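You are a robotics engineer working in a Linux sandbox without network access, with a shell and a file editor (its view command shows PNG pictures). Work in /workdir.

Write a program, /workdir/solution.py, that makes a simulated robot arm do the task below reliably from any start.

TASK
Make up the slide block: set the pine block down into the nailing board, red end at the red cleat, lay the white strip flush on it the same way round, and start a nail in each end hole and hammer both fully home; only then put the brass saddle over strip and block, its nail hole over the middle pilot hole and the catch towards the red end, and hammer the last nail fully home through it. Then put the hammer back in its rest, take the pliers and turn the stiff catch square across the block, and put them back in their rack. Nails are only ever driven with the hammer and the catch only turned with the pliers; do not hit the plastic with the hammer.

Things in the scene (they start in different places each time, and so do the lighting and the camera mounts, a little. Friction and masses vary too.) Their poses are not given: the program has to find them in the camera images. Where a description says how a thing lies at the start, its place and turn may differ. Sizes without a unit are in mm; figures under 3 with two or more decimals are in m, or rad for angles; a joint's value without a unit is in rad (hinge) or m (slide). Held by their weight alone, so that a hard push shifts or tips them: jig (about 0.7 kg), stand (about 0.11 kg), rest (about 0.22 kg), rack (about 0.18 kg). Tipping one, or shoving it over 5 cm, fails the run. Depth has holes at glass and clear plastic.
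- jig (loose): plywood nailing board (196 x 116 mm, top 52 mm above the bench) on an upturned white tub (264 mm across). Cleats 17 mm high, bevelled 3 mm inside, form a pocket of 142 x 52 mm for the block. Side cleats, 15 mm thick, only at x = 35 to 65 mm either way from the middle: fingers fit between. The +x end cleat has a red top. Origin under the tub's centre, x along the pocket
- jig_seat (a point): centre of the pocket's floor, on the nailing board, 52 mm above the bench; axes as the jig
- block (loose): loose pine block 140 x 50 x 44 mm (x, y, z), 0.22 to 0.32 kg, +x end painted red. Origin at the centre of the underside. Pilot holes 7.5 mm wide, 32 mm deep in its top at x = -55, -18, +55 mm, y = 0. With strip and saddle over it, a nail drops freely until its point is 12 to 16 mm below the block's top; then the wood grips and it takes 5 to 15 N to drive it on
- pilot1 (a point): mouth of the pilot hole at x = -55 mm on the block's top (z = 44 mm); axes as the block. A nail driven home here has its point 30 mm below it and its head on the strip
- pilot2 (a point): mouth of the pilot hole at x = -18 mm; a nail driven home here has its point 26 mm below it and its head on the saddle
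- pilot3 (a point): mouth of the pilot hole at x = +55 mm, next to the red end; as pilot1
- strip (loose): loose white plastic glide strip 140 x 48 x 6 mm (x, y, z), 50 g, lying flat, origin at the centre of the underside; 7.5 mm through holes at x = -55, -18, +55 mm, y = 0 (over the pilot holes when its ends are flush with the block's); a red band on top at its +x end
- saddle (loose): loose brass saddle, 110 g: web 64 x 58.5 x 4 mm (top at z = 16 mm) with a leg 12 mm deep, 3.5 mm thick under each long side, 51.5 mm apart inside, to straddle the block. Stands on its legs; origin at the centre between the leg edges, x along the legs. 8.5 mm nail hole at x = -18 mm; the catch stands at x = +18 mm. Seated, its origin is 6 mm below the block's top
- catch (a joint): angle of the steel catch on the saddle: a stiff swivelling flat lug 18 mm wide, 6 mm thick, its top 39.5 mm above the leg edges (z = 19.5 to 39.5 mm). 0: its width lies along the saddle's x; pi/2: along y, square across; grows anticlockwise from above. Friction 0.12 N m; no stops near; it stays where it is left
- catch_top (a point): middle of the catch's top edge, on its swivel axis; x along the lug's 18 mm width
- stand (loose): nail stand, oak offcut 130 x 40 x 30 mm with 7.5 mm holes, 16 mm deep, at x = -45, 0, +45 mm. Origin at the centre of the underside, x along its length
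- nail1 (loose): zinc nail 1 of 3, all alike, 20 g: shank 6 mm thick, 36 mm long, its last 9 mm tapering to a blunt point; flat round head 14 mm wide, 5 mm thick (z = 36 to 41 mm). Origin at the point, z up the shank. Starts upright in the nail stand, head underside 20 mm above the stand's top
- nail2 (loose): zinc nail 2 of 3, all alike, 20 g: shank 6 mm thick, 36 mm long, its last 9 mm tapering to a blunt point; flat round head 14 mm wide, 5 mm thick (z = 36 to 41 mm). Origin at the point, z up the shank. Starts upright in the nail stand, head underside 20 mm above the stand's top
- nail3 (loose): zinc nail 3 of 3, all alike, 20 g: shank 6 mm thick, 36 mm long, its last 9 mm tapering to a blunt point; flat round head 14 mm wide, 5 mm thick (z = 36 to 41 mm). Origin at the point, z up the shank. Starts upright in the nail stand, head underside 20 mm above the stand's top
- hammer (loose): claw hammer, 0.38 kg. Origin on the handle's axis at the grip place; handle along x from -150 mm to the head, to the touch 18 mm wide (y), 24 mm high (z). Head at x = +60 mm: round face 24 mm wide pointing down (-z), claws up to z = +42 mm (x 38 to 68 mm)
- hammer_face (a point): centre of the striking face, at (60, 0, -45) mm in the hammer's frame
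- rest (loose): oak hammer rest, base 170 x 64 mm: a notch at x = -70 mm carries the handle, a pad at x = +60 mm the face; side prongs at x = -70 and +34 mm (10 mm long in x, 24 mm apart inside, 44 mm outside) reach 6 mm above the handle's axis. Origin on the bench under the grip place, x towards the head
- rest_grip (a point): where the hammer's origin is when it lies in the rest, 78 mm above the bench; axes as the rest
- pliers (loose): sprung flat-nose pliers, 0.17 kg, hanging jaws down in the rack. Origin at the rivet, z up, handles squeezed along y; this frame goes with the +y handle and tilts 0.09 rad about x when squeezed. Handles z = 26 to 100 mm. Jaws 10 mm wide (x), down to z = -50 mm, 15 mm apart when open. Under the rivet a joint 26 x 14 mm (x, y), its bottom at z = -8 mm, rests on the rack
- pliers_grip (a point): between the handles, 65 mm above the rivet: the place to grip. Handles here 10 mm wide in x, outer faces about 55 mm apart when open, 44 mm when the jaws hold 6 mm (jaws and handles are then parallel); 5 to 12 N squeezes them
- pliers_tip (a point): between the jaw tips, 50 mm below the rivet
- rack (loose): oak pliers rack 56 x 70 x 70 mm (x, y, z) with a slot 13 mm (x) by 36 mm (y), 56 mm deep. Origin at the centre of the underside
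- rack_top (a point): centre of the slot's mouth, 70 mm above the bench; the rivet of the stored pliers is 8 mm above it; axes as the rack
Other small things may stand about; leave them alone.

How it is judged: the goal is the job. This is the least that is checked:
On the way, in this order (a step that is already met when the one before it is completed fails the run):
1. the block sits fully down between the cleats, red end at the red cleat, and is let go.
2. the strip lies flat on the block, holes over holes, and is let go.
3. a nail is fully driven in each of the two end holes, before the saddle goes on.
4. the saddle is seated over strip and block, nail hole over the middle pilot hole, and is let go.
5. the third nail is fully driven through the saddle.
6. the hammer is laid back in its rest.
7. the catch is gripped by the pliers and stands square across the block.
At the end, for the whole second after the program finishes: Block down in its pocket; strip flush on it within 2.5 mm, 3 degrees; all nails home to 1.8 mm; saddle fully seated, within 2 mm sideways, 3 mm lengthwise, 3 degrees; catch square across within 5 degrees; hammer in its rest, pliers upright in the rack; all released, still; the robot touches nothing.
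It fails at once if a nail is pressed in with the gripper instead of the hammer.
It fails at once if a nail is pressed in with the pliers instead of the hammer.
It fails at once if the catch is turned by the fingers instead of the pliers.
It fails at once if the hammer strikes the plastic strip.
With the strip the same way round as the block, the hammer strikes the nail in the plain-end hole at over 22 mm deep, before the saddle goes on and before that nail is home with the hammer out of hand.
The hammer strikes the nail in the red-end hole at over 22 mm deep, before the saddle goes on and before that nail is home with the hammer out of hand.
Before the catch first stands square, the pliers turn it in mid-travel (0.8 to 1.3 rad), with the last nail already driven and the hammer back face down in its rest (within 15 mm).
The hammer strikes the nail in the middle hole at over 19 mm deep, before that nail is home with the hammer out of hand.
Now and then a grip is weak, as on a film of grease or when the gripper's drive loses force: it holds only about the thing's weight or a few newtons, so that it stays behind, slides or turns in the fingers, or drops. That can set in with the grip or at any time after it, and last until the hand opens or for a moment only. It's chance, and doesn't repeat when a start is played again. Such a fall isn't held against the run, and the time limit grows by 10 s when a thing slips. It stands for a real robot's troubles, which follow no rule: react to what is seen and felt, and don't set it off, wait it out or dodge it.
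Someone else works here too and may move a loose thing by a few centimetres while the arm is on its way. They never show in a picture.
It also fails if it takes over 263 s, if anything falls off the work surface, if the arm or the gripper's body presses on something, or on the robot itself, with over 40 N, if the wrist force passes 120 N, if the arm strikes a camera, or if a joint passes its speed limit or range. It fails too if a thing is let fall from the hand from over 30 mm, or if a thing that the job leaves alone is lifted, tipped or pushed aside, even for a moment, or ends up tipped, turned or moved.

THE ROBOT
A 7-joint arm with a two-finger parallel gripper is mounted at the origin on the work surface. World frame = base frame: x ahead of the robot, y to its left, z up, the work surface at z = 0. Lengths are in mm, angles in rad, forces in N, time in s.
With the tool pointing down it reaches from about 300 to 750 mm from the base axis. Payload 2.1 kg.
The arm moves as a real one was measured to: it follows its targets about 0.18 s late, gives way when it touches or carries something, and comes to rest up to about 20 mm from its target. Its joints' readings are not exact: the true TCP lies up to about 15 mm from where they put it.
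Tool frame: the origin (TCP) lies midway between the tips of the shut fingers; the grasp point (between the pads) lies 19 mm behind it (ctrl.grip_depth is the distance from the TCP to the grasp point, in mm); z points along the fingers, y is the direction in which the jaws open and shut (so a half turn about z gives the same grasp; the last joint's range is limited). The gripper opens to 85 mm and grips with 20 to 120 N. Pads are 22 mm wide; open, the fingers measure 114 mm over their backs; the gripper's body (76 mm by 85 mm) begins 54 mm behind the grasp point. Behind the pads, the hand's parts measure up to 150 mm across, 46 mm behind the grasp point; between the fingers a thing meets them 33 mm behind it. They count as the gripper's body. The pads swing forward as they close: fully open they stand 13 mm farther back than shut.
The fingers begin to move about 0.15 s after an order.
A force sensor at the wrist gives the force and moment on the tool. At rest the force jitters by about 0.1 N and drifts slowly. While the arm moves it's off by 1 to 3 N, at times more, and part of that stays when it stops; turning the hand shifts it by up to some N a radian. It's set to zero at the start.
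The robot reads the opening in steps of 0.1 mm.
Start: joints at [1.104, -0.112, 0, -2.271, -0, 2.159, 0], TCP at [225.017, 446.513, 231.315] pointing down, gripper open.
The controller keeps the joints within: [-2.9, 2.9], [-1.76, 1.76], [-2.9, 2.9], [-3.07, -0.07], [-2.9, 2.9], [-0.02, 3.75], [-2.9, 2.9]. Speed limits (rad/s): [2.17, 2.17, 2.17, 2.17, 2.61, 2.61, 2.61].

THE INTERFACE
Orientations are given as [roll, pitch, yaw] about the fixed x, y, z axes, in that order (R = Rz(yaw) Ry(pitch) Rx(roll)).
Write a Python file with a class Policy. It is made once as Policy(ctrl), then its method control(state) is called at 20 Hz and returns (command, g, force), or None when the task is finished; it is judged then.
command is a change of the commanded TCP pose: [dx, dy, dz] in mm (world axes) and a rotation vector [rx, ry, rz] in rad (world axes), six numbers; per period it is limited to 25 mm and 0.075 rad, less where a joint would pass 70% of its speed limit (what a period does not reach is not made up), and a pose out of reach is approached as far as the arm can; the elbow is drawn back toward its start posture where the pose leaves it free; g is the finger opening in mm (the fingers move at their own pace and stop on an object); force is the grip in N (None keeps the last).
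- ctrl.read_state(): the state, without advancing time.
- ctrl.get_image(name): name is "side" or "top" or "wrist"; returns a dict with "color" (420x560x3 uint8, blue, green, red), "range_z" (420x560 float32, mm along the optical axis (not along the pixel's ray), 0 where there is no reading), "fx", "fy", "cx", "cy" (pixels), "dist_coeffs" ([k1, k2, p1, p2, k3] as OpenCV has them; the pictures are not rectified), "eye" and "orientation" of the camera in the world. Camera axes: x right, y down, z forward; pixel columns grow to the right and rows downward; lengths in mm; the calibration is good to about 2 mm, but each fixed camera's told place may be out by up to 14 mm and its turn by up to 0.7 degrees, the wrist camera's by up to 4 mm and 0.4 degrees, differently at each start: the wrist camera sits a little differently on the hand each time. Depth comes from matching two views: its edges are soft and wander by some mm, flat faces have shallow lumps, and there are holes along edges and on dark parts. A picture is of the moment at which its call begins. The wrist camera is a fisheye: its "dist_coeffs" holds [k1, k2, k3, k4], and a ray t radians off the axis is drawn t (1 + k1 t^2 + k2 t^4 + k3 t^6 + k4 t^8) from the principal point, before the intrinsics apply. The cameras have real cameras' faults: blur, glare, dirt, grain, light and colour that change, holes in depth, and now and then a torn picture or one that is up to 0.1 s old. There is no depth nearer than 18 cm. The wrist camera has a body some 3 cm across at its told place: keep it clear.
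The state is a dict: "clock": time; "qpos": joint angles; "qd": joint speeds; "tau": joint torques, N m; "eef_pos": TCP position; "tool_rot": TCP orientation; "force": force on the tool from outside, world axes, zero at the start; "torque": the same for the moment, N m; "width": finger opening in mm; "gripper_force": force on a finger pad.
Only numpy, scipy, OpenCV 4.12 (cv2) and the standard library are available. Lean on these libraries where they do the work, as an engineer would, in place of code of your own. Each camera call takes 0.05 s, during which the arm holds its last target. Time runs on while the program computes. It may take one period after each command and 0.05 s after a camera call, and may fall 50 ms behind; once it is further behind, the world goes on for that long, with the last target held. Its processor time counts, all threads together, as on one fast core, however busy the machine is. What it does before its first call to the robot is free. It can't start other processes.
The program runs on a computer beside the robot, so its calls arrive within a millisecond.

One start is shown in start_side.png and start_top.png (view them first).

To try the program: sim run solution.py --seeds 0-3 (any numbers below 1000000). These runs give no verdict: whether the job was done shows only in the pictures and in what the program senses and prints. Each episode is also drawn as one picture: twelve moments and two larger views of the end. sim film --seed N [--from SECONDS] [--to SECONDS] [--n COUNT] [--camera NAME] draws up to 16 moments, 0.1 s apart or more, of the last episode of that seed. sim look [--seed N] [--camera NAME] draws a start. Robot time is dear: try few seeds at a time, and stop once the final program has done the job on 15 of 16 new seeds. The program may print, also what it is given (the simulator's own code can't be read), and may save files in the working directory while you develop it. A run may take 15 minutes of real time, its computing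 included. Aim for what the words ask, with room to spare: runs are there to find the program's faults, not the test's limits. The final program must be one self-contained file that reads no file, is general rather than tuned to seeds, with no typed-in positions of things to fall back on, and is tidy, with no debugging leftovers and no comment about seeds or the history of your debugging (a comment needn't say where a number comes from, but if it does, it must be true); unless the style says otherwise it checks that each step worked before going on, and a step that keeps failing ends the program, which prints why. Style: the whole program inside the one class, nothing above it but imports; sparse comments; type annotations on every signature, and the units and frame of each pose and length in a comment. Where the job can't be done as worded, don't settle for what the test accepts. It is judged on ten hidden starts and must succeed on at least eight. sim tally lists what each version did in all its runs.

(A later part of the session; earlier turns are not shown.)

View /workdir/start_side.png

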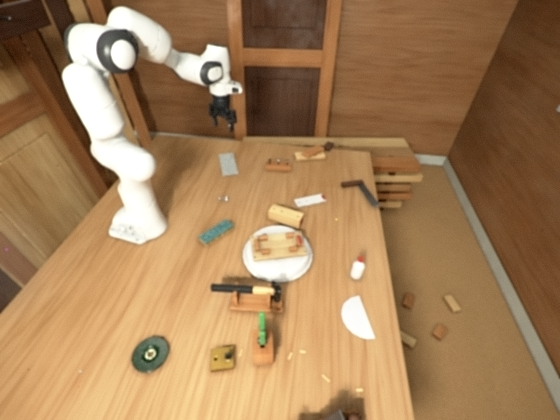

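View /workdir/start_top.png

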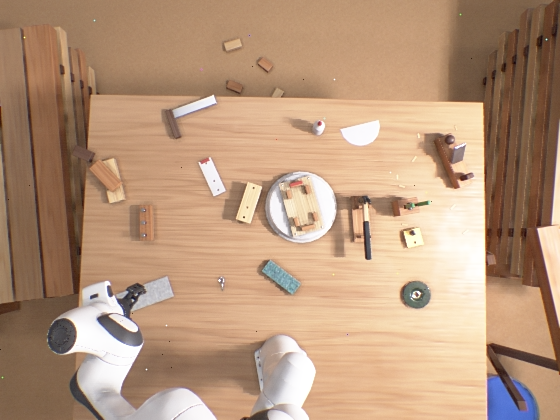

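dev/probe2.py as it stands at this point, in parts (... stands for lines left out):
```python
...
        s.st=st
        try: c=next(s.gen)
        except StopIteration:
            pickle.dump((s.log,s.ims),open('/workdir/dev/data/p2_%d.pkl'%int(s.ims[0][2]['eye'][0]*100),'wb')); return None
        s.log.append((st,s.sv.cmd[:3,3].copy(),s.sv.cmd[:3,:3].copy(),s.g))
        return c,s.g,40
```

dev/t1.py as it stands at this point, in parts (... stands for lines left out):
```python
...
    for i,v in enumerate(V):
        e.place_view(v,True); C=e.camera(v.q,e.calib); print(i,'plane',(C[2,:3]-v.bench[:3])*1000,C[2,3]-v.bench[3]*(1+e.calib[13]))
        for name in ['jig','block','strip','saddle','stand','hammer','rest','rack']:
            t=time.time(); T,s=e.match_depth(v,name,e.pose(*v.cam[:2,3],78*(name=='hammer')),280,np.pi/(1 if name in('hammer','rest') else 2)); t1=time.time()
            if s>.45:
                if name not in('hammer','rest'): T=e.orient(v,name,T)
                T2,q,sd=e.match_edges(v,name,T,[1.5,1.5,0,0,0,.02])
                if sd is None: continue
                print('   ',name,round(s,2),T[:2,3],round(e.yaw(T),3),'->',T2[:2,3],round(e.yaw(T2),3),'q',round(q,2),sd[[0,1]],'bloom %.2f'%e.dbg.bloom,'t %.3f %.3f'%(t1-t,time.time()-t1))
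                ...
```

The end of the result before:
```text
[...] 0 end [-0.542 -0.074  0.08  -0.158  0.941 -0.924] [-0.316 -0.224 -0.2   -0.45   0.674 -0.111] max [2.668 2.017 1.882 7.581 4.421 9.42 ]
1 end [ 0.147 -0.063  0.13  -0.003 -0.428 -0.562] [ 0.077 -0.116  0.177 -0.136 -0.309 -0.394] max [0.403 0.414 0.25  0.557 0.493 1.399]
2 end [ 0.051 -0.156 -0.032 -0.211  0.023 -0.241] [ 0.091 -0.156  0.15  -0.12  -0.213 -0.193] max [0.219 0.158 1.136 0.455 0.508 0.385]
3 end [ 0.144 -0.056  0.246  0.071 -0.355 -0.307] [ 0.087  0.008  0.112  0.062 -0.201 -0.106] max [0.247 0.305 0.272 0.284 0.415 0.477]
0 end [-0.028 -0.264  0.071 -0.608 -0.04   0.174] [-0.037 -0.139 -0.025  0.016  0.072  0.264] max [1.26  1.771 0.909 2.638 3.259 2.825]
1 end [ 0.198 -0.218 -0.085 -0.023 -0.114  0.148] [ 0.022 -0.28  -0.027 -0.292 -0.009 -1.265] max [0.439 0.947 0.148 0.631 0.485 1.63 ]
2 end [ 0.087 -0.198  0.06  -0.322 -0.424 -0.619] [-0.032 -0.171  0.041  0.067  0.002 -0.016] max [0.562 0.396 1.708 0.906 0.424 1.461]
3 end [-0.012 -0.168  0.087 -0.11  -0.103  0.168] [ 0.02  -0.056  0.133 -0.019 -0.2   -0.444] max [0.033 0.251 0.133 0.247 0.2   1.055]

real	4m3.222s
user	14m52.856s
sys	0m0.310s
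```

```bash
cd /workdir; cat > solution.py <<'E'
from collections import deque
from collections.abc import Callable, Generator, Sequence
from types import SimpleNamespace
from typing import Any

import cv2
import numpy as np
from numpy import ndarray
from scipy.ndimage import gaussian_filter1d
from scipy.optimize import least_squares
from scipy.spatial import KDTree
from scipy.spatial.transform import Rotation


class Policy:
    # Lengths are in mm, angles in rad, forces in N, times in s, unless a comment says otherwise.
    # A pose is a 4x4 matrix. "World" is the base frame after calibration. The "hand" frame is the
    # tool frame turned half round its x axis, so that its z points up when the fingers point down.
    DT = 0.05
    # Modified Denavit-Hartenberg rows of the arm: a (mm), d (mm), alpha (quarter turns).
    LINKS = ((0, 333, 0), (0, 0, -1), (0, 316, 1), (82.5, 0, 1), (-82.5, 384, -1), (0, 0, 1), (88, 0, 1))
    HAND = np.array([[1, 0, 0, 0], [0, -1, 0, 0], [0, 0, -1, 280.4], [0, 0, 0, 1]])  # mm, in the last link's frame
    FRICTION = np.array([0.68, 1.05, 0.67, 0.95, 0.78, 0.53, 0.48])  # N m per joint
    # Camera stations of the survey: x, y, z (mm, world) and the hand's yaw.
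    STATIONS = ((520, 290, 370, -0.5), (570, 0, 380, 0.6), (540, -320, 410, -0.3))
    # Grips: x and z of the pad tips in the thing's frame (mm), width there and opening before (mm), force (N).
    GRIPS = {"block": (0, 18, 50, 76, 80), "strip": (0, 1.2, 48, 66, 40), "nail": (0, 32, 14, 34, 40),
             "saddle": (0, 3, 58.5, 74, 60), "hammer": (12, -17, 18, 44, 120), "pliers": (0, 56, 54, 76, 40)}
    HOLES = (-55, 55, -18)  # mm along the block's x, in the order of nailing

    def __init__(self, ctrl: Any) -> None:
        cv2.setNumThreads(1)
        self.ctrl = ctrl
        self.models = self.build_models()
        self.calib = np.zeros(14)  # joint offsets (rad), camera mount error (mm, rad, camera frame), depth scale error
        self.lens = None
        self.places: dict[str, ndarray] = {}  # last known pose of each thing (mm, world)
        self.clutter = np.zeros((0, 3))  # points of other things (mm, world)
        self.held: str | None = None
        self.grip = np.eye(4)  # pose of the held thing (mm, hand frame)
        self.opening, self.squeeze = 85.0, 40.0
        self.forces: deque = deque(maxlen=5)
        self.trail: deque = deque(maxlen=3)  # latest hand poses (mm, world)
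        self.sense(ctrl.read_state())
        self.commands = deque([self.reading] * 2, maxlen=2)  # latest commanded poses (mm, uncalibrated base frame)
        self.jump(self.hand)
        self.trim, self.elbow, self.load, self.touching = np.zeros(7), np.zeros(7), 0.0, False
        self.job = self.run()

    def control(self, state: dict) -> tuple[ndarray, float, float] | None:
        self.sense(state)
        try:
            next(self.job)
        except StopIteration:
            return None
        except RuntimeError as why:
            print(f"Stopped: {why}")
            return None
        return self.servo(), self.opening, self.squeeze

    # ---------------------------------------------------------------- geometry

    @staticmethod
    def pose(x: float = 0, y: float = 0, z: float = 0, yaw: float = 0) -> ndarray:
        c, s = np.cos(yaw), np.sin(yaw)
        return np.array([[c, -s, 0, x], [s, c, 0, y], [0, 0, 1, z], [0, 0, 0, 1.0]])

    @staticmethod
    def twist(v: Sequence[float]) -> ndarray:
        # Pose from a shift (mm) and a rotation vector (rad).
        T = np.eye(4)
        T[:3, :3], T[:3, 3] = cv2.Rodrigues(np.array(v[3:6], float))[0], v[:3]
        return T

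    @staticmethod
    def gap(A: ndarray, B: ndarray) -> ndarray:
        # Shift (mm) and rotation vector (rad) from pose B to pose A, in the axes both are given in.
        return np.r_[A[:3, 3] - B[:3, 3], Rotation.from_matrix(A[:3, :3] @ B[:3, :3].T).as_rotvec()]

    @staticmethod
    def apply(T: ndarray, points: Any) -> ndarray:
        return np.asarray(points, float) @ T[:3, :3].T + T[:3, 3]

    @staticmethod
    def yaw(T: ndarray) -> float:
        return float(np.arctan2(T[1, 0], T[0, 0]))

    @staticmethod
    def wrap(angle: float, period: float = 2 * np.pi) -> float:
        return (angle + period / 2) % period - period / 2

    def apart(self, A: ndarray, B: ndarray) -> float:
        # Largest level distance (mm) between two poses over 55 mm either way along x.
        ends = ((-55, 0, 0), (55, 0, 0))
        return float(np.hypot(*(self.apply(A, ends) - self.apply(B, ends))[:, :2].T).max())

    def frames(self, q: ndarray) -> ndarray:
        # Poses of the seven links and the hand (mm, base frame).
        T, chain = np.eye(4), []
        for (a, d, k), c, s in zip(self.LINKS, np.cos(q), np.sin(q)):
            m = 1 - abs(k)
            T = T @ np.array([[c, -s, 0, a], [s * m, c * m, -k, -d * k], [s * k, c * k, m, d * m], [0, 0, 0, 1]])
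            chain.append(T)
        return np.array(chain + [T @ self.HAND])

    def camera(self, q: ndarray, calib: ndarray) -> ndarray:
        # Pose of the wrist camera (mm, world).
        return self.frames(q + calib[:7])[-1] @ self.mount @ self.twist(calib[7:13])

    @staticmethod
    def pad_retreat(width: float) -> float:
        # How far the pad tips stand behind the TCP (mm) at this opening (mm).
        return 57.15 * (0.9948 - np.sqrt(1 - (width / 114.3 - 0.102) ** 2))

    # ---------------------------------------------------------------- models

    def build_models(self) -> dict[str, SimpleNamespace]:
        # Boxes are x0, x1, y0, y1, z0, z1; discs are x, radius (negative: hole), z, wall height.
        # Marks are points that look darker than their mirror images. All in mm, in the thing's frame.
        cleats = [(x - 15, x + 15, y - 7, y + 7, 52, 69) for x in (-50, 50) for y in (-34, 34)]
        cleats += [(x - 7, x + 7, -23, 23, 52, 69) for x in (-79, 79)]
        prongs = [(x - 5, x + 5, y - 5, y + 5, 14, 84) for x in (-70, 34) for y in (-17, 17)]
        boss = [(18 + 6 * np.cos(a), 6 * np.sin(a), 19) for a in np.arange(8) * np.pi / 4]
        return {
            "jig": self.model([(-98, 98, -58, 58, 40, 52)] + cleats, marks=[(80, y, 69) for y in (-12, 0, 12)]),
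            "block": self.model([(-70, 70, -25, 25, 0, 44)], [(x, -3.75, 44, 0) for x in self.HOLES], [(-18, 0, 44)]),
            "strip": self.model([(-70, 70, -24, 24, 0, 6)], [(x, -3.75, 6, 6) for x in self.HOLES],
                                [(64, y, 6) for y in (-10, 0, 10)]),
            "saddle": self.model([(-32, 32, -29.25, 29.25, 12, 16)], [(-18, -4.25, 16, 4)], boss,
                                 [(9, 27, -8, 8, 16, 39.5)]),
            "stand": self.model([(-65, 65, -20, 20, 0, 30)]),
            "nail": self.model([], [(0, 7, 41, 5)], extras=[(-6, 6, -6, 6, 36, 40)]),
            "hammer": self.model([(-150, -16, -10, 10, 0, 6)],
                                 extras=[(-16, 48, -8, 8, -11, 11), (40, 72, -12, 12, -45, 42)]),
            "rest": self.model([(-90, 80, -32, 32, 0, 14)] + prongs, extras=[(42, 78, -18, 18, 14, 33)]),
            "rack": self.model([(-28, 28, -35, 35, 0, 70)]),
            "pliers": self.model([(-5, 5, y - 4, y + 4, 26, 100) for y in (-27, 27)],
                                 extras=[(-13, 13, -20, 20, -8, 26), (-5, 5, -13, 13, -50, -8)]),
        }

    def model(self, boxes: Sequence, discs: Sequence = (), marks: Sequence = (),
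              extras: Sequence = ()) -> SimpleNamespace:
        # Top outlines cut into pieces of five points, with outward normals. Extras only hide other things.
        pieces = []
        for x0, x1, y0, y1, z0, z1 in boxes:
            corners = np.array([(x0, y0, z1), (x1, y0, z1), (x1, y1, z1), (x0, y1, z1)], float)
            for a, b in zip(corners, np.roll(corners, -1, 0)):
                length = np.linalg.norm(b - a)
                along = (b - a) / length
                for s in np.linspace(2, length - 2, 5 * max(1, round(length / 12))).reshape(-1, 5):
                    pieces.append((a + np.outer(s, along), [np.cross(along, (0, 0, 1))] * 5, z1 - z0, False))
        for x, radius, z, wall in discs:
            for angles in np.linspace(0, 2 * np.pi, 40, endpoint=False).reshape(-1, 5):
                out = np.c_[np.cos(angles), np.sin(angles), np.zeros(5)]
                pieces.append(((x, 0, z) + abs(radius) * out, np.sign(radius) * out, wall, radius < 0))
        lines, normals, walls, holes = map(np.array, zip(*pieces))
        solids = np.array([*boxes, *extras], float).reshape(-1, 3, 2)
        peaks = np.r_[lines[:, 2], np.c_[solids[:, :2].mean(2), solids[:, 2, 1]]]
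        return SimpleNamespace(lines=lines, normals=normals, walls=walls, holes=holes, solids=solids, peaks=peaks,
                               marks=np.array(marks, float))

    def finger_solids(self, width: float) -> ndarray:
        # Boxes round the fingers and their links (mm, hand frame).
        half, back = width / 2, self.pad_retreat(width)
        left = [(-12.5, 12.5, half - 1.5, half + 10, back - 1.5, back + 40),
                (-20, 20, half + 2, half + 24, back + 36, back + 62), (-20, 20, 0, half + 35, back + 62, 110)]
        return np.array(left + [(a, b, -d, -c, e, f) for a, b, c, d, e, f in left]).reshape(-1, 3, 2)

    # ---------------------------------------------------------------- pictures

    def look(self) -> SimpleNamespace:
        state, image = self.ctrl.read_state(), self.ctrl.get_image("wrist")
        if self.lens is None:
            self.learn_lens(state, image)
        depth = cv2.medianBlur(image["range_z"], 3)
        depth[(depth <= 0) | ~self.usable] = np.nan
        view = SimpleNamespace(q=np.array(state["qpos"]), width=state["width"], depth=depth,
                               color=cv2.GaussianBlur(image["color"].astype("f4"), (0, 0), 0.6))
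        return self.aim(view, self.camera(view.q, self.calib))

    def learn_lens(self, state: dict, image: dict) -> None:
        K = np.array([[image["fx"], 0, image["cx"]], [0, image["fy"], image["cy"]], [0, 0, 1]])
        self.lens = K, np.array(image["dist_coeffs"], float)
        rows, columns = image["range_z"].shape
        pixels = np.dstack(np.meshgrid(np.arange(columns), np.arange(rows))).astype(float)
        self.rays = np.dstack([cv2.fisheye.undistortPoints(pixels, *self.lens), np.ones((rows, columns))]).astype("f4")
        self.usable = np.linalg.norm(pixels - K[:2, 2], axis=2) < 1.1 * K[0, 0]
        told = self.twist(np.r_[image["eye"], Rotation.from_euler("xyz", image["orientation"]).as_rotvec()])
        self.mount = np.linalg.inv(self.frames(state["qpos"])[-1]) @ told  # mm, hand frame

    def aim(self, view: SimpleNamespace, cam: ndarray) -> SimpleNamespace:
        # Gives a view its camera and hand poses, and each pixel its height (mm, world).
        view.cam, view.hand = cam, cam @ np.linalg.inv(self.mount @ self.twist(self.calib[7:13]))
        view.height = view.depth * (self.rays @ (cam[2, :3] * (1 + self.calib[13])).astype("f4")) + float(cam[2, 3])
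        return view

    def cloud(self, view: SimpleNamespace, step: int) -> ndarray:
        # Depth points (mm, camera frame).
        points = (self.rays[::step, ::step] * view.depth[::step, ::step, None]).reshape(-1, 3).astype(float)
        return points[np.isfinite(points[:, 2])]

    def project(self, view: SimpleNamespace, points: ndarray) -> ndarray:
        # Pixels of points (mm, world).
        p = (points.reshape(1, -1, 3) - view.cam[:3, 3]) @ view.cam[:3, :3]
        pixels = cv2.fisheye.distortPoints(p[..., :2] / np.maximum(p[..., 2:], 1), *self.lens)
        return pixels.reshape(*points.shape[:-1], 2)

    @staticmethod
    def sample(image: ndarray, pixels: ndarray) -> ndarray:
        at = pixels.reshape(len(pixels), -1, 2).astype("f4")
        values = cv2.remap(image, at, None, cv2.INTER_LINEAR, borderMode=cv2.BORDER_REPLICATE)
        return values.reshape(*pixels.shape[:-1], -1)

    def height_at(self, view: SimpleNamespace, T: ndarray, radius: float) -> float:
        # Median height (mm, world) seen within a radius (mm) of a pose; NaN without depth.
        ring = [(r * np.cos(a), r * np.sin(a), 0) for r in (0.5 * radius, radius) for a in np.arange(12) * np.pi / 6]
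        heights = self.sample(view.height, np.rint(self.project(view, self.apply(T, ring))))
        heights = heights[np.isfinite(heights)]
        return float(np.median(heights)) if len(heights) > 5 else np.nan

    def hidden(self, view: SimpleNamespace, points: ndarray, frame: ndarray, solids: ndarray) -> ndarray:
        # Which points (mm, world) lie behind boxes (mm, in the given frame).
        back = np.linalg.inv(frame)
        eye = self.apply(back, view.cam[:3, 3])
        t = (solids - eye[:, None]) / (self.apply(back, points) - eye + 1e-9)[:, None, :, None]
        enter, leave = t.min(3).max(2), t.max(3).min(2)
        return ((enter < leave) & (enter < 0.995) & (leave > 0)).any(1)

    def match_depth(self, view: SimpleNamespace, name: str, guess: ndarray, reach: float,
                    turn: float) -> tuple[ndarray, float]:
        # Level pose (mm, world) within reach (mm) and turn (rad) of the guess at which the model's top faces
        # end where the depth picture's do, and a score up to 1.
        model, cell = self.models[name], 2.0
        rim, out = model.lines[~model.holes, 2], model.normals[~model.holes, 2]
        probes, sign = np.r_[rim - 3 * out, rim + 3 * out], np.repeat([0.5, -0.5], len(rim)).astype("f4") / len(rim)
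        half = int((reach + np.hypot(*probes[:, :2].T).max()) / cell) + 8
        size, origin = 2 * half + 1, guess[:2, 3] - half * cell
        levels, level = np.unique(probes[:, 2], return_inverse=True)
        votes = []
        for z in levels + guess[2, 3]:
            grid = np.array([[cell, 0, origin[0]], [0, cell, origin[1]], [0, 0, z]])
            grid[:, 2] -= view.cam[:3, 3]
            u, v = cv2.fisheye.initUndistortRectifyMap(*self.lens, np.eye(3), np.linalg.inv(view.cam[:3, :3].T @ grid),
                                                       (size, size), cv2.CV_32F)
            above = cv2.remap(view.height, u, v, cv2.INTER_NEAREST, borderValue=np.nan) - float(z)
            votes.append(cv2.GaussianBlur((abs(above) < 3).astype("f4") - (above <= -3), (0, 0), 0.8))
        votes = np.array(votes)
        steps = np.arange(-int(reach / 4), int(reach / 4) + 1) * 2 + half
        spots = np.dstack(np.meshgrid(steps, steps)).reshape(-1, 2)
        if reach > 100:
            spots = spots[cv2.dilate(votes.max(0), np.ones((9, 9), "u1"))[spots[:, 1], spots[:, 0]] > 0.5]
            if not len(spots):
                return guess, 0.0
        yaws = self.yaw(guess) + np.arange(-int(turn / 0.07), int(turn / 0.07) + 1) * 0.07
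        for _ in range(2):
            scores = np.empty((len(yaws), len(spots)))
            for row, yaw in zip(scores, yaws):
                at = np.rint(self.apply(self.pose(yaw=yaw), probes) / cell).astype(int)
                row[:] = votes.take((spots @ (1, size))[:, None] + (level * size + at[:, 1]) * size + at[:, 0]) @ sign
            i, j = np.unravel_index(scores.argmax(), scores.shape)
            weight = np.maximum(scores - 0.97 * scores[i, j], 0) + 1e-12
            spot, yaw = weight.sum(0) @ spots / weight.sum(), weight.sum(1) @ yaws / weight.sum()
            spots = spots[j] + np.dstack(np.meshgrid(range(-3, 4), range(-3, 4))).reshape(-1, 2)
            yaws = yaws[i] + np.linspace(-0.08, 0.08, 17)
        return self.pose(*(origin + spot * cell), guess[2, 3], yaw), float(scores.max())

    def visible(self, view: SimpleNamespace, name: str, T: ndarray, in_hand: bool) -> ndarray:
        # Which outline pieces of a model at pose T (mm, world) the camera can see.
        model = self.models[name]
        covers = [(view.hand, self.finger_solids(view.width)), (T, model.solids + (0.5, -0.5))]
        if not in_hand:
            covers += [(P, self.models[other.rstrip("123")].solids + (-0.5, 0.5))
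                       for other, P in self.places.items()
                       if other.rstrip("123") != name and other != self.held and P[2, 3] > T[2, 3] + 1]
            if self.held:
                covers.append((view.hand @ self.grip, self.models[self.held.rstrip("123")].solids + (-3, 3)))
        points = self.apply(T, model.lines[:, ::2]).reshape(-1, 3)
        blocked = np.any([self.hidden(view, points, *cover) for cover in covers], axis=0)
        blocked |= (abs(self.project(view, points) - (280, 210)) > (240, 200)).any(1)
        return ~blocked.reshape(-1, 3).any(1)

    def match_edges(self, view: SimpleNamespace, name: str, guess: ndarray, spread: Sequence[float],
                    in_hand: bool = False) -> tuple[ndarray, float]:
        # Pose (mm, world) that lays the model's outline on the colour edges, and the share of it that fits.
        # spread is the guess's uncertainty (mm, rad, thing's frame). A seventh unknown takes up the bloom of
        # bright faces (pixels).
        model, T = self.models[name], guess
        seen = self.visible(view, name, T, in_hand)
        if seen.sum() < 4:
            return guess, 0.0
        lines, normals, holes, rows = model.lines[seen], model.normals[seen], model.holes[seen], np.arange(seen.sum())
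        spread, total = np.r_[np.maximum(spread, 1e-6), 0.5], np.zeros(7)
        offsets, nudges = np.arange(-10, 10.1, 0.5), np.repeat([0.1, 1e-3], 3)
        for stage in range(3):
            at = self.project(view, self.apply(T, lines))
            along = self.project(view, self.apply(T, lines + 0.1 * np.cross((0, 0, 1), normals))) - at
            across = along[..., ::-1] * (-1, 1) / np.linalg.norm(along, axis=2, keepdims=True)
            moved = [self.apply(T @ self.twist(d), lines[:, 2]) for d in np.diag(nudges)]
            moved.append(self.apply(T, lines[:, 2] - np.outer(model.walls[seen], (0, 0, 1))))
            shift = ((self.project(view, np.array(moved)) - at[:, 2]) * across[:, 2]).sum(2).T
            J, wall = shift[:, :6] / nudges, np.maximum(shift[:, 6], 1e-3)
            profile = self.sample(view.color, at[:, :, None] + across[:, :, None] * offsets[:, None]).mean(1)
            slope = 2 * gaussian_filter1d(profile, 1.6, axis=1, order=1, mode="nearest")
            strength = np.linalg.norm(slope, axis=2) * ~(holes[:, None] & (slope.sum(2) > 0))
            faint = 0.02 * np.linalg.norm(profile.mean((0, 1))) + 1
            expected = np.zeros(len(rows))
            if stage == 0:
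                grid = np.zeros((11 ** 3, 6))
                loosest = np.argsort(-spread[:6] * np.linalg.norm(J, axis=0))[:3]
                grid[:, loosest] = np.stack(np.meshgrid(*[np.linspace(-2, 2, 11)] * 3), -1).reshape(-1, 3)
                index = np.clip(np.rint(2 * (grid * spread[:6]) @ J.T).astype(int) + 20, 0, 40)
                gain = (strength / (strength + 2 * faint))[rows, index].mean(1) - 0.004 * (grid ** 2).sum(1)
                expected = J @ (grid[gain.argmax()] * spread[:6])
            peaks = strength[:, 1:-1] * (strength[:, 1:-1] >= np.maximum(strength[:, :-2], strength[:, 2:]))
            k = 1 + (peaks * np.exp(-0.5 * ((offsets[1:-1] - expected[:, None]) / 1.5) ** 2)).argmax(1)
            a, b, c = (strength[rows, k + i] for i in (-1, 0, 1))
            found = offsets[k] + 0.25 * np.clip((c - a) / np.maximum(2 * b - a - c, 1e-6), -1, 1)
            J = np.c_[J, -np.tanh(slope[rows, k].sum(1) / (3 * faint))]
            sigma = np.sqrt(0.25 ** 2 + (0.5 * faint / (b + 1e-3)) ** 2 + (0.5 * np.minimum(wall, 12 / wall)) ** 2)
            miss, total[6] = found - expected - J[:, 6] * total[6], 0
            for _ in range(4):
                weight = (abs(miss) < 3) / (sigma ** 2 + (0.8 * miss) ** 2)
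                step = np.linalg.solve(J.T * weight @ J + np.diag(spread ** -2),
                                       J.T @ (weight * found) - total / spread ** 2)
                miss = found - J @ step
            total += step
            T = T @ self.twist(step)
        return T, float(((abs(miss) < 0.8 + np.minimum(sigma, 1)) & (b > 0.7 * faint)).mean())

    def orient(self, view: SimpleNamespace, name: str, T: ndarray) -> ndarray:
        # Settles which way round a thing lies whose outline is the same both ways.
        both, marks = [T, T @ self.pose(yaw=np.pi)], self.models[name].marks
        if name == "rest":
            return T
        if not len(marks):
            return both[int(T[:2, 0] @ T[:2, 3] < 0)]
        green = [self.sample(view.color, self.project(view, self.apply(P, marks)))[:, 1].mean() for P in both]
        return both[int(np.argmin(green))]

    def find(self, view: SimpleNamespace, name: str, guess: ndarray, reach: float,
             turn: float) -> tuple[ndarray, float]:
        T, score = self.match_depth(view, name, guess, reach, turn)
        if score < 0.25:
            return guess, 0.0
        T = self.orient(view, name, T) if turn > 1 else T
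        fine, fit = self.match_edges(view, name, T, (1.5, 1.5, 0, 0, 0, 0.02))
        return (fine, score) if fit > 0.4 else (T, 0.7 * score)

    # ---------------------------------------------------------------- calibration

    def bench_plane(self, view: SimpleNamespace) -> ndarray:
        # The bench's normal and the camera's height above it (mm, camera frame).
        points = self.cloud(view, 5)
        above = self.apply(view.cam, points)[:, 2]
        for band in (30, 12, 5, 2.5, 1.5):
            on = points[abs(above) < band]
            if len(on) < 400:
                raise RuntimeError("the bench is not in sight")
            plane = np.linalg.lstsq(on, np.ones(len(on)), rcond=None)[0]
            above = (points @ plane - 1) / np.linalg.norm(plane)
        return np.r_[-plane, 1] / np.linalg.norm(plane)

    def level_look(self) -> SimpleNamespace:
        view = self.look()
        view.bench, cam = self.bench_plane(view), view.cam.copy()
        cam[:3, :3] = Rotation.align_vectors([0, 0, 1], cam[:3, :3] @ view.bench[:3])[0].as_matrix() @ cam[:3, :3]
        cam[2, 3] = view.bench[3]
        return self.aim(view, cam)

    def calibrate(self, views: list[SimpleNamespace]) -> None:
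        # Fits joint offsets, camera mount and depth scale so that bench and things stay put between the views.
        names, sights = ("jig", "block", "strip", "saddle", "stand"), []
        for i, view in enumerate(views):
            for k, name in enumerate(names):
                if np.hypot(*(self.places[name] - view.cam)[:2, 3]) < 0.8 * view.cam[2, 3]:
                    T, score = self.find(view, name, self.places[name], 24, 0.1)
                    if score > 0.55:
                        top = self.models[name].solids[0, 2, 1]
                        sights.append((i, k, top, np.linalg.inv(view.cam) @ T @ self.pose(z=top)))

        def errors(x: ndarray) -> ndarray:
            cams = [self.camera(view.q, x) for view in views]
            out = [x[:14] / np.repeat([0.02, 2.2, 0.004, 0.002], [7, 3, 3, 1])]
            for view, cam in zip(views, cams):
                out += [(cam[2, :2] - view.bench[:2]) / 4e-4, [(cam[2, 3] - view.bench[3] * (1 + x[13])) / 0.15]]
            for i, k, top, seen in sights:
                eye, T, mark = cams[i][:3, 3], cams[i] @ seen, x[14 + 3 * k:17 + 3 * k]
                hit = eye + (T[:3, 3] - eye) * (top - eye[2]) / (T[2, 3] - eye[2])
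                out += [(hit[:2] - mark[:2]) / (0.25 if names[k] in ("block", "strip") else 0.45),
                        [self.wrap(self.yaw(T) - mark[2]) / 0.005]]
            return np.concatenate(out)

        start = np.r_[self.calib, np.ravel([(*self.places[n][:2, 3], self.yaw(self.places[n])) for n in names])]
        scale = np.r_[np.repeat([0.01, 2, 0.004], [7, 3, 4]), np.tile([5, 5, 0.01], len(names))]
        rough = least_squares(errors, start, x_scale=scale, max_nfev=3).x
        self.calib = least_squares(errors, rough, x_scale=scale, loss="cauchy", f_scale=2, max_nfev=10).x[:14]
        self.sense(self.ctrl.read_state())
        self.jump(self.hand)

    def station(self, x: float, y: float, z: float, yaw: float) -> ndarray:
        # Hand pose (mm, world) that puts the camera at x, y, z (mm, world).
        return self.pose(x, y, z, yaw) @ self.pose(*-self.mount[:3, 3])

    def survey(self) -> Generator:
        views, best = [self.level_look()], {}
        for station in self.STATIONS:
            yield from self.travel(self.station(*station))
            yield from self.settle()
            views.append(view := self.level_look())
            for name in ("jig", "block", "strip", "saddle", "stand", "rest", "rack"):
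                T, score = self.find(view, name, self.pose(*view.cam[:2, 3]), 300, np.pi / (1 if name == "rest" else 2))
                if score > best.get(name, (0.4,))[0]:
                    best[name] = score, view, T
        for name in ("jig", "block", "strip", "saddle", "stand", "rest", "rack"):
            if name not in best:
                raise RuntimeError(f"the {name} was not found")
            self.places[name] = best[name][2]
        between = (self.places["block"] + self.places["strip"])[:2, 3] / 2
        yield from self.travel(self.station(*between, 280, 1.0))
        yield from self.settle()
        views.append(self.level_look())
        self.calibrate(views)
        for name, (_, view, T) in best.items():
            T = self.camera(view.q, self.calib) @ np.linalg.inv(view.cam) @ T
            self.places[name] = self.pose(*T[:2, 3], 0, self.yaw(T))
        self.places["hammer"] = self.places["rest"] @ self.pose(z=78)
        self.places["pliers"] = self.places["rack"] @ self.pose(z=78)
        for i, x in enumerate((-45, 0, 45)):
            self.places[f"nail{i + 1}"] = self.places["stand"] @ self.pose(x, 0, 14)
        points = np.vstack([self.apply(self.camera(view.q, self.calib), self.cloud(view, 3)) for view in views])
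        points = points[(points[:, 2] > 20) & (abs(np.hypot(*points[:, :2].T) - 550) < 300)]
        points = points[KDTree(self.obstacles()[:, :2]).query(points[:, :2])[0] > 45]
        self.clutter = points[KDTree(points).query_ball_point(points, 10, return_length=True) > 6]

    # ---------------------------------------------------------------- motion

    def sense(self, state: dict) -> None:
        self.state = state
        self.reading = self.frames(state["qpos"])[-1]  # mm, uncalibrated base frame
        self.links = self.frames(state["qpos"] + self.calib[:7])
        self.hand = self.links[-1]  # mm, world
        self.forces.append(np.array(state["force"]))
        self.trail.append(self.hand)

    def jump(self, T: ndarray) -> None:
        # Sets the wanted hand pose (mm, world) with no speed attached to the change.
        self.goal, self.goals = T, deque([T] * 3, maxlen=3)

    def servo(self) -> ndarray:
        # The arm is a soft spring with joint friction: work out the joint torques the wanted motion needs and
        # put the command as far from the goal as gives them. Metres, rad and N m in here.
        if self.ctrl.read_state()["clock"] > self.state["clock"] + 0.01:
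            self.sense(self.ctrl.read_state())
        si, qd, f = np.repeat([1e-3, 1], 3), self.state["qd"], self.FRICTION
        axes, joints = self.links[:7, :3, 2], self.links[:7, :3, 3]
        J, flange = (np.c_[np.cross(axes, self.apply(self.hand, (0, 0, z)) - joints) / 1e3, axes].T for z in (0, 173.4))
        K = flange.T * np.repeat([390, 14.6], 3) @ flange + np.diag([40, 30, 50, 25, 35, 25, 10])
        D = flange.T * np.repeat([34.5, 1.9], 3) @ flange + np.diag([4, 6, 5, 5, 3, 2, 1])
        M = 6 * flange[:3].T @ flange[:3] + np.diag([0.5, 0.7, 0.5, 0.2, 0.15, 0.15, 0.13])
        inverse, give, null = np.linalg.pinv(J), np.linalg.inv(K), np.linalg.svd(J)[2][-1]
        # Joint 1 carries no weight, so its torque tells how hard the elbow is being drawn back.
        spring = K @ inverse @ (si * self.gap(self.commands[0], self.reading)) - D @ qd
        self.elbow += 0.6 * (null * (self.state["tau"][0] - spring[0]) / (K @ null)[0] - self.elbow)
        self.load += 0.3 * (np.clip(-self.state["force"][2], 0, 5) - self.load)
        path = [*self.goals, self.goal]
        v0, v1, v2 = (si * self.gap(b, a) / self.DT for a, b in zip(path, path[1:]))
        error = si * self.gap(path[1], self.hand)
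        ahead = error + 0.08 * ((v0 + v1) / 2 - J @ qd)
        if not self.touching:
            rate = (0.7 + 0.6 * (abs(qd) < 0.004)) * np.clip(inverse @ error / 0.002, -1, 1)
            self.trim = np.clip(self.trim + self.DT * rate * f, -f, f)
        swing = np.outer(0.3 * np.linspace(-1, 1, 201) ** 3, null)
        speeds = inverse @ (v2 + 8 * ahead) + swing
        torques = (f * np.tanh(speeds / 0.0025) + speeds * (1.4, 0.4, 1.3, 0.2, 0.2, 0.1, 0.07) + swing @ D
                   + D @ inverse @ (v2 + 0.3 * (v2 - v1)) + M @ inverse @ (v2 - v1) / self.DT
                   + J[2] * (1.7 + self.load) + (-0.3, 0, -0.27, 0, -0.1, -0.15, -0.03) + self.trim)
        torque = torques[np.argmin(abs((torques @ give - self.elbow) @ null))]
        step = (si * (self.gap(self.goal, self.hand) - self.gap(self.commands[1], self.reading))
                + J @ give @ torque + 0.5 * ahead)
        step /= max(1, np.linalg.norm(step[:3]) / 0.0245, np.linalg.norm(step[3:]) / 0.073,
                    abs(inverse @ step).max() / 0.068)
        step /= si
        command = self.twist(np.r_[0, 0, 0, step[3:]]) @ self.commands[1]
        command[:3, 3] = self.commands[1][:3, 3] + step[:3]
        self.commands.append(command)
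        self.goals.append(self.goal)
        return step

    def wait(self, seconds: float) -> Generator:
        for _ in range(round(seconds / self.DT)):
            yield
            if self.held and self.state["width"] < self.hold_width - 4:
                name, self.held = self.held, None
                raise RuntimeError(f"the {name} slipped out of the fingers")

    def ramp(self, length: float, speed: float, accel: float) -> ndarray:
        # Share of a smooth move done after each period (mm, mm/s, mm/s^2).
        if length < 0.05:
            return np.ones(1)
        speed = min(speed, np.sqrt(length * accel))
        cruise, start = (np.ones(int(np.ceil(t / self.DT))) for t in (length / speed, speed / accel))
        rate = np.convolve(np.convolve(cruise, start), (1, 2, 1))
        return np.cumsum(rate) / rate.sum()

    def obstacles(self) -> ndarray:
        # High points of everything but the held thing (mm, world).
        return np.vstack([self.clutter] + [self.apply(T, self.models[name.rstrip("123")].peaks)
                                           for name, T in self.places.items() if name != self.held])

    def clear_height(self, a: ndarray, b: ndarray) -> float:
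        # Lowest TCP height (mm, world) at which hand and load pass from a to b (mm, world).
        hang, radius = 0.0, 75.0
        if self.held:
            solids = self.models[self.held.rstrip("123")].solids
            low = self.apply(self.grip, solids.transpose(0, 2, 1)).reshape(-1, 3)
            hang = max(0.0, -low[:, 2].min(), -self.grip[2, 3])
            radius = max(radius, np.hypot(*low[:, :2].T).max() + 35)
        points = self.obstacles()
        distance = KDTree(np.linspace(a[:2], b[:2], 40)).query(points[:, :2])[0]
        return max(points[distance < radius, 2].max(initial=10) + hang + 22,
                   points[distance < 140, 2].max(initial=0) - 35)

    def move(self, goal: ndarray, speed: float = 400, over: float = -np.inf) -> Generator:
        # To a hand pose (mm, world), crossing at no less than the height `over` (mm, world).
        start = self.goal
        a, b = start[:3, 3], goal[:3, 3]
        yaws = [self.wrap(self.yaw(T) - bearing) + bearing for T in (start, goal)
                for bearing in [np.arctan2(T[1, 3], T[0, 3])]]
        tilts = [Rotation.from_matrix((self.pose(yaw=-yaw) @ T)[:3, :3]).as_rotvec()
                 for yaw, T in zip(yaws, (start, goal))]
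        up, down = max(over - a[2], 0), max(over - b[2], 0)
        way = b - a + (0, 0, down - up)
        length = max(np.linalg.norm(way), 330 * abs(yaws[1] - yaws[0]), 500 * np.linalg.norm(tilts[1] - tilts[0]))
        rise, cross, fall = self.ramp(up, 250, 900), self.ramp(length, speed, 1000), self.ramp(down, 250, 900)
        cross = np.r_[np.zeros(np.argmax(up * (1 - rise) < 15)), cross]
        fall = np.r_[np.zeros(np.argmax(length * (1 - cross) < 15)), fall]
        for i in range(max(map(len, (rise, cross, fall)))):
            r, c, f = (s[min(i, len(s) - 1)] for s in (rise, cross, fall))
            self.goal = (self.pose(*(a + c * way + (0, 0, r * up - f * down)), yaws[0] + c * (yaws[1] - yaws[0]))
                         @ self.twist(np.r_[0, 0, 0, tilts[0] + c * (tilts[1] - tilts[0])]))
            yield from self.wait(self.DT)

    def travel(self, goal: ndarray) -> Generator:
        far = np.hypot(*(goal - self.goal)[:2, 3]) > 15
        yield from self.move(goal, over=self.clear_height(self.goal[:3, 3], goal[:3, 3]) if far else -np.inf)

    def lift(self, height: float, speed: float = 200) -> Generator:
        # Straight up by a height (mm).
        self.touching = False
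        yield from self.move(self.pose(z=height) @ self.goal, speed)

    def settle(self, tolerance: float = np.inf) -> Generator:
        # Until the hand is still and sideways within a tolerance (mm) of its goal, or for as long as that may take.
        for _ in range(8 if np.isinf(tolerance) else 30):
            yield from self.wait(self.DT)
            error, drift = self.gap(self.goal, self.hand), self.gap(self.hand, self.trail[0])
            if (np.linalg.norm(drift[:3]) + 100 * np.linalg.norm(drift[3:]) < 0.5
                    and np.hypot(*error[:2]) + 40 * np.linalg.norm(error[3:]) < tolerance):
                return

    def lower(self, z: float, speed: float, limit: float) -> Generator:
        # Straight down to a TCP height (mm, world) at a speed (mm/s). Stops and returns True if pushed back
        # with more than the limit (N).
        start, rest = self.goal, np.mean(self.forces, axis=0)[2]
        drop = start[2, 3] - z
        for share in np.r_[self.ramp(abs(drop), speed, 500), np.ones(4)]:
            self.goal = self.pose(z=-drop * share) @ start
            yield from self.wait(self.DT)
            if self.forces[-1][2] - rest > limit:
                self.jump(self.pose(z=self.hand[2, 3] - self.goal[2, 3]) @ self.goal)
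                self.touching = True
                return True
        return False

    def fingers(self, opening: float, force: float | None = None) -> Generator:
        # To an opening (mm), or until they stop on something.
        self.opening, self.squeeze = opening, force or self.squeeze
        yield from self.wait(0.2)
        widths = deque(maxlen=3)
        for _ in range(40):
            yield from self.wait(self.DT)
            widths.append(self.state["width"])
            if len(widths) == 3 and np.ptp(widths) < 0.25:
                return

    # ---------------------------------------------------------------- handling

    def shift(self, name: str, T: ndarray) -> float:
        # Records a thing's pose (mm, world), takes along what lies on it, and returns how far it moved (mm).
        old = self.places[name]
        reach = {"jig": 100, "stand": 65, "rest": 30, "rack": 30}.get(name, 0)
        for other, P in self.places.items():
            if other == name or (other != self.held and P[2, 3] > 5 and np.hypot(*(P - old)[:2, 3]) < reach):
                self.places[other] = T @ np.linalg.inv(old) @ P
        return self.apart(T, old)

    def approach(self, name: str, above: ndarray) -> Generator:
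        # Brings the hand to a pose (mm) in a thing's frame, following the thing if it has been moved.
        # Returns the view from there.
        for _ in range(5):
            yield from self.travel(self.places[name] @ above)
            yield from self.settle()
            view = self.look()
            T, score = self.find(view, name, self.places[name], 72, 0.5)
            if score < 0.3:
                yield from self.search(name)
            elif self.shift(name, T) < 6:
                return view
        raise RuntimeError(f"the {name} could not be made out")

    def search(self, name: str) -> Generator:
        # Looks for a thing from high above where it was.
        old = self.places[name]
        yield from self.travel(self.station(*old[:2, 3], old[2, 3] + 350, self.yaw(self.goal)))
        yield from self.settle()
        T, score = self.find(self.look(), name, old, 200, np.pi)
        if score < 0.35:
            raise RuntimeError(f"the {name} is not to be seen")
        self.shift(name, T)

    def grasp_pose(self, name: str) -> ndarray:
        # Hand pose for gripping (mm, the thing's frame).
        x, z, width = self.GRIPS[name.rstrip("123")][:3]
        return self.pose(x, 0, z - self.pad_retreat(width))

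    def grasp(self, name: str) -> Generator:
        # Comes down on a thing from right above and takes hold of it.
        _, _, width, opening, force = self.GRIPS[name.rstrip("123")]
        goal = self.places[name] @ self.grasp_pose(name)
        yield from self.move(self.pose(z=max(self.goal[2, 3] - goal[2, 3] - 15, 0)) @ goal)
        if (yield from self.lower(goal[2, 3], 110, 8)):
            raise RuntimeError(f"the fingers met something on the way to the {name}")
        yield from self.settle(1.0)
        self.tare = np.mean(self.forces, axis=0)
        self.touching = True
        yield from self.fingers(52 if name == "pliers" else 0, force)
        if abs(self.state["width"] - width) > 3:
            raise RuntimeError(f"the fingers missed the {name}")
        grip = np.linalg.inv(self.hand) @ self.places[name]
        self.held, self.grip, self.hold_width = name, self.pose(grip[0, 3], 0, grip[2, 3]), self.state["width"]

    def release(self, opening: float) -> Generator:
        name, self.held = self.held, None
        T = self.hand @ self.grip
        self.places[name] = self.pose(*T[:3, 3], self.yaw(T))
        self.opening = opening
        for _ in range(30):
            yield
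            if self.state["width"] > opening - 3:
                break

    def check_grip(self, view: SimpleNamespace) -> None:
        # Measures how the held thing sits in the fingers.
        T, fit = self.match_edges(view, self.held, view.hand @ self.grip, (1.5, 1, 0.4, 0, 0.006, 0.01), True)
        if fit < 0.6:
            raise RuntimeError(f"the {self.held} has shifted in the fingers")
        self.grip = np.linalg.inv(view.hand) @ T

    def hand_for(self, T: ndarray, height: float = 0) -> ndarray:
        # Hand pose (mm, world) that holds the load a height (mm) above the pose T (mm, world).
        return self.pose(z=height) @ T @ np.linalg.inv(self.grip)

    def fetch(self, name: str) -> Generator:
        self.opening = self.GRIPS[name][3]
        top = self.models[name].solids[0, 2, 1]
        yield from self.approach(name, self.pose(12, 0, top + 58))
        yield from self.grasp(name)
        yield from self.lift(25)

    def refine(self, view: SimpleNamespace, name: str) -> None:
        # Sharpens the pose of a part on the jig.
        T, fit = self.match_edges(view, name, self.places[name], (1.2, 1.2, 0, 0, 0, 0.015))
        if fit < 0.5:
            raise RuntimeError(f"the {name} is not where it was put")
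        self.places[name] = T

    def inspect(self, name: str, x: float) -> Generator:
        # Backs off from a part just put on the jig and measures it with the hand over x (mm, its frame).
        yield from self.move(self.places[name] @ self.pose(x, 0, self.models[name].solids[0, 2, 1] + 60),
                             over=self.goal[2, 3] + 45)
        yield from self.settle()
        view = self.look()
        T, score = self.find(view, name, self.places[name], 12, 0.15)
        if score < 0.4:
            raise RuntimeError(f"the {name} does not lie flat")
        self.places[name] = T
        return view

    # ---------------------------------------------------------------- the job

    def seat_block(self) -> Generator:
        yield from self.fetch("block")
        self.check_grip((yield from self.approach("jig", self.hand_for(self.pose(z=105)))))
        seat = self.places["jig"] @ self.pose(z=52)
        yield from self.move(self.hand_for(seat, 21))
        yield from self.settle(0.8)
        yield from self.lower(self.hand_for(seat, -4)[2, 3], 40, 6)
        if self.hand[2, 3] > self.hand_for(seat, 2.5)[2, 3]:
            raise RuntimeError("the block caught on the cleats")
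        yield from self.release(66)
        self.places["block"][2, 3] = 52
        yield from self.inspect("block", 25)
        if self.apart(self.places["block"], seat) > 3:
            raise RuntimeError("the block is not in its pocket")

    def lay_strip(self) -> Generator:
        yield from self.fetch("strip")
        view = yield from self.approach("jig", self.hand_for(self.pose(70, 0, 122)))
        self.check_grip(view)
        self.refine(view, "block")
        seat = self.places["block"] @ self.pose(z=44)
        yield from self.move(self.hand_for(seat, 5), over=self.hand_for(seat, 20)[2, 3])
        yield from self.settle(0.35)
        yield from self.lower(self.hand_for(seat, -3)[2, 3], 15, 1.5)
        yield from self.release(62)
        self.places["strip"][2, 3] = 96
        yield from self.inspect("strip", 25)
        if self.apart(self.places["strip"], seat) > 1.3:
            raise RuntimeError("the strip is not flush")

    def start_nail(self, index: int) -> Generator:
        name, cover = f"nail{index + 1}", "saddle" if index == 2 else "strip"
        self.opening = self.GRIPS["nail"][3]
        x = (np.linalg.inv(self.places["stand"]) @ self.places[name])[0, 3]
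        view = yield from self.approach("stand", self.pose(x + 25, 0, 105))
        self.places[name], fit = self.match_edges(view, "nail", self.places[name], (1.5, 1.5, 0, 0, 0, 0))
        yield from self.grasp(name)
        yield from self.lift(28, 100)
        top = 106 if index == 2 else 102
        view = yield from self.approach("jig", self.hand_for(self.pose(self.HOLES[index], 0, top + 16)))
        self.refine(view, cover)
        mouth = self.places[cover] @ self.pose(self.HOLES[index], 0, top - self.places[cover][2, 3])
        yield from self.move(self.hand_for(mouth, 4))
        yield from self.settle(0.5)
        self.look()
        if (yield from self.lower(self.hand_for(mouth, 96 - 7 - top)[2, 3], 25, 2.5)):
            raise RuntimeError("the nail did not enter its hole")
        yield from self.release(28)
        self.places[name] = self.pose(z=96 - 14 - top) @ mouth
        yield from self.move(mouth @ self.pose(25, 0, 75), over=self.goal[2, 3] + 30)
        yield from self.settle()
        view = self.look()
        head = self.height_at(view, self.places[name] @ self.pose(z=41), 3)
        if not 96 + 18 < head < 96 + 34:
            raise RuntimeError("the nail is not standing in its hole")
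        self.places[name][2, 3] = head - 41
        self.places[name] = self.match_edges(view, "nail", self.places[name], (1.5, 1.5, 0, 0, 0, 0))[0]

    def drive(self, index: int) -> Generator:
        name, face = f"nail{index + 1}", self.pose(-60, 0, 45)
        home = 111 if index == 2 else 107
        nail = np.linalg.inv(self.places["jig"]) @ self.places[name]
        view = yield from self.approach("jig", self.hand_for(self.pose(*nail[:2, 3], nail[2, 3] + 41 + 22) @ face))
        self.check_grip(view)
        head = self.pose(*self.places[name][:2, 3], home, self.yaw(self.places["jig"])) @ face
        floor = self.hand_for(head)[2, 3]
        proud = self.places[name][2, 3] + 41 - home
        yield from self.move(self.hand_for(head, proud + 6))
        yield from self.settle(1.0)
        if not (yield from self.lower(floor + proud - 5, 30, 2.5)):
            raise RuntimeError("the hammer did not find the nail")
        proud = self.hand[2, 3] - floor
        self.touching = False
        for _ in range(10):
            yield from self.move(self.hand_for(head, proud + 20), 250)
            before, lowest = proud, np.inf
            self.touching = True
            for z in np.r_[proud + np.array([18, 13, 5, -3, -10]), np.full(4, proud - 12)]:
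                self.goal = self.hand_for(head, z)
                yield from self.wait(self.DT)
                lowest = min(lowest, self.hand[2, 3])
            proud = lowest - floor
            self.jump(self.hand_for(head, self.hand[2, 3] - floor))
            self.touching = False
            if proud < 2 and before - proud < 0.7:
                break
        self.places[name][2, 3] = home - 41
        yield from self.lift(25)

    def hammer(self, indices: Sequence[int]) -> Generator:
        self.opening = self.GRIPS["hammer"][3]
        view = yield from self.approach("rest", self.pose(20, 0, 150))
        self.places["hammer"], fit = self.match_edges(view, "hammer", self.places["hammer"], (2, 1.5, 0, 0, 0, 0.015))
        yield from self.grasp("hammer")
        yield from self.lift(30)
        for index in indices:
            yield from self.drive(index)
        view = yield from self.approach("jig", self.pose(60, 30, 185))
        for index in indices:
            print("head", self.height_at(view, self.places[f"nail{index + 1}"] @ self.pose(z=41), 3))
        view = yield from self.approach("rest", self.hand_for(self.pose(z=78 + 60)))
        self.check_grip(view)
        seat = self.places["rest"] @ self.pose(z=78)
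        yield from self.move(self.hand_for(seat, 24))
        yield from self.settle(1.0)
        yield from self.lower(self.hand_for(seat, -5)[2, 3], 45, 5)
        yield from self.release(38)
        yield from self.lift(60)

    def fit_saddle(self) -> Generator:
        offset = np.linalg.inv(self.places["strip"]) @ self.places["block"]
        yield from self.fetch("saddle")
        view = yield from self.approach("jig", self.hand_for(self.pose(35, 0, 125)))
        self.check_grip(view)
        self.refine(view, "strip")
        seat = self.places["strip"] @ offset @ self.pose(z=38)
        yield from self.move(self.hand_for(seat, 16), over=self.hand_for(seat, 28)[2, 3])
        yield from self.settle(0.35)
        yield from self.lower(self.hand_for(seat, -4)[2, 3], 20, 4)
        if self.hand[2, 3] > self.hand_for(seat, 2)[2, 3]:
            raise RuntimeError("the saddle caught on the block")
        yield from self.release(72)
        self.places["saddle"][2, 3] = 90
        yield from self.inspect("saddle", 40)

    def turn_catch(self) -> Generator:
        self.opening = self.GRIPS["pliers"][3]
        yield from self.approach("rack", self.pose(25, 0, 195))
        yield from self.grasp("pliers")
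        yield from self.lift(60, 120)
        yield from self.settle()
        self.look()
        view = yield from self.approach("jig", self.hand_for(self.pose(45, 0, 195)))
        self.refine(view, "saddle")
        angle = 0.45
        bite = self.places["saddle"] @ self.pose(18, 0, 24 + 50, angle)
        yield from self.move(self.hand_for(bite, 20))
        yield from self.settle(0.6)
        self.look()
        if (yield from self.lower(self.hand_for(bite)[2, 3], 30, 2)):
            raise RuntimeError("the jaws landed on the catch")
        self.hold_width, self.touching = 40, True
        yield from self.fingers(0, 60)
        self.look()
        self.touching = False
        yield from self.move(self.hand_for(self.places["saddle"] @ self.pose(18, 0, 24 + 50, np.pi / 2)), 250)
        yield from self.settle(0.6)
        self.look()
        yield from self.fingers(52, 40)
        yield from self.lift(30, 100)
        yield from self.approach("jig", self.hand_for(self.pose(45, 0, 195)))
        yield from self.approach("rack", self.hand_for(self.pose(z=140)))
        seat = self.places["rack"] @ self.pose(z=78)
        yield from self.move(self.hand_for(seat, 47))
        yield from self.settle(0.5)
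        self.look()
        yield from self.lower(self.hand_for(seat, -4)[2, 3], 40, 3)
        yield from self.release(72)
        yield from self.lift(70)

    def run(self) -> Generator:
        yield from self.survey()
        yield from self.seat_block()
        yield from self.lay_strip()
        yield from self.start_nail(0)
        yield from self.start_nail(1)
        yield from self.hammer((0, 1))
        yield from self.fit_saddle()
        yield from self.start_nail(2)
        yield from self.hammer((2,))
        yield from self.turn_catch()
E
cat > dev/harness.py <<'E'
# Appended to solution.py for development runs: logs calls, states and pictures.
import pickle as _pk, sys as _sys, os as _os, traceback as _tb, inspect as _ins
_Base = Policy
np.set_printoptions(precision=2, suppress=True, linewidth=200)
class _Ctrl:
    def __init__(s, c, owner): s.c, s.o = c, owner; s.grip_depth = c.grip_depth
    def read_state(s): return s.c.read_state()
    def get_image(s, n):
        st = s.c.read_state(); im = s.c.get_image(n); o = s.o
        f = _sys._getframe(); tag = []
        while f is not None:
            if f.f_code.co_name not in ('get_image', 'look', 'control', 'w', 'run') and isinstance(f.f_locals.get('self'), _Base): tag.append(f.f_code.co_name)
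            f = f.f_back
        im2 = dict(im); im2['range_z'] = np.round(im['range_z'] * 20).clip(0, 65535).astype('u2')
        o._ims.append(dict(tag='/'.join(tag[::-1]), st=st, im=im2, calib=o.calib.copy(), places={k: v.copy() for k, v in o.places.items()}, held=o.held, grip=o.grip.copy()))
        o._say(f'#{len(o._ims) - 1} look', o._ims[-1]['tag'])
        return im
class Policy(_Base):
    def __init__(self, ctrl):
        self._log, self._ims, self._txt = [], [], []; self._c = ctrl; self._ended = False
        super().__init__(_Ctrl(ctrl, self))
    def _say(self, *a): self._txt.append('%6.2f ' % self.state['clock'] + ' '.join(str(x) for x in a))
    def _p(self, T): 
        r = Rotation.from_matrix(T[:3, :3]).as_euler('xyz'); return '[%.2f %.2f %.2f | %.3f %.3f %.3f]' % (*T[:3, 3], *r)
    def _fmt(self, a):
        if isinstance(a, np.ndarray) and a.shape == (4, 4): return self._p(a)
        if isinstance(a, tuple): return '(' + ' '.join(self._fmt(x) for x in a) + ')'
        if isinstance(a, (float, np.floating)): return '%.3g' % a if abs(a) < 10 else '%.2f' % a
        if isinstance(a, SimpleNamespace) or callable(a) or isinstance(a, list): return '.'
        return str(a)
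    def control(self, state):
        try: r = super().control(state)
        except Exception: self._say(_tb.format_exc()); print(_tb.format_exc()); r = None
        if r is not None:
            self._log.append((self.state, self.hand, self.goal, self.opening, self.trim.copy(), self.commands[1]))
            if state['clock'] > 255 and not self._ended: self._dump(); self._ended = True
            elif len(self._log) % 100 == 0: open(self._name() + '.txt', 'w').write('\n'.join(self._txt) + '\n')
        else: self._dump()
        return r
    def _name(self): return '/workdir/dev/data/' + open('/workdir/dev/tag').read().strip()
    def _dump(self):
        open(self._name() + '.txt', 'w').write('\n'.join(self._txt) + '\n')
        _pk.dump((self._log, self._ims), open(self._name() + '.pkl', 'wb'))
def _wrap(n):
    f = getattr(_Base, n)
    if _ins.isgeneratorfunction(f):
        def w(self, *a, **k):
            if n not in _QUIET: self._say('>', n, self._fmt(a))
            try: r = yield from f(self, *a, **k)
            except RuntimeError as e: self._say('!!', n, e); raise
            if n in _QUIET:
                e = self.gap(self.hand, self.goal)
                self._say(' ', n, self._fmt(a), '->', self._fmt(r), 'z %.2f' % self.hand[2, 3], 'err', e[:3], e[3:] * 1000, 'F', self.forces[-1], 'w %.1f %.1f' % (self.state['width'], self.state['gripper_force']))
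            return r
    else:
        def w(self, *a, **k):
            r = f(self, *a, **k)
            if n == 'calibrate': self._say('calib', self.calib * np.repeat([1e3, 1, 1e3], [7, 3, 4]), self._p(self.mount))
            elif n == 'check_grip': self._say('   grip', self.held, self._p(self.grip), self._fmt(r))
            elif not (n in ('match_depth', 'match_edges') and not self.calib.any()): self._say('  ', n, self._fmt(tuple(x for x in a if isinstance(x, str) or isinstance(x, np.ndarray) and n != 'find')), '->', self._fmt(r))
            return r
    setattr(Policy, n, w)
_QUIET = ('lower', 'settle', 'fingers', 'release', 'blow', 'wiggle')
_SKIP = ('run', 'wait', 'move', 'travel', 'lift', 'persist')
for _n, _f in vars(_Base).items():
    if _ins.isgeneratorfunction(_f) and _n not in _SKIP or _n in ('calibrate', 'check_grip', 'match_depth', 'match_edges', 'find', 'height_at', 'catch_angle', 'match_tip', 'match_tilted', 'find_nail'): _wrap(_n)
E
cat > dev/go.sh <<'E'
#!/bin/bash
# usage: go.sh seed... ; one logged development run per seed, four at a time
cd /workdir
one() { s=$1; cat solution.py dev/harness.py ${EXTRA:-} | sed "s#open('/workdir/dev/tag').read().strip()#'s$s'#" > dev/run_$s.py; rm -f dev/data/s$s.*; sim run dev/run_$s.py --seeds $s > dev/data/s$s.out 2>&1; rm dev/run_$s.py; }
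export -f one
echo "$@" | tr ' ' '\n' | xargs -P ${PAR:-1} -I{} bash -c 'one {}'
for s in "$@"; do cat dev/data/s$s.out; done
E
chmod +x dev/go.sh; time dev/go.sh 0; cat dev/data/s0.txt
```

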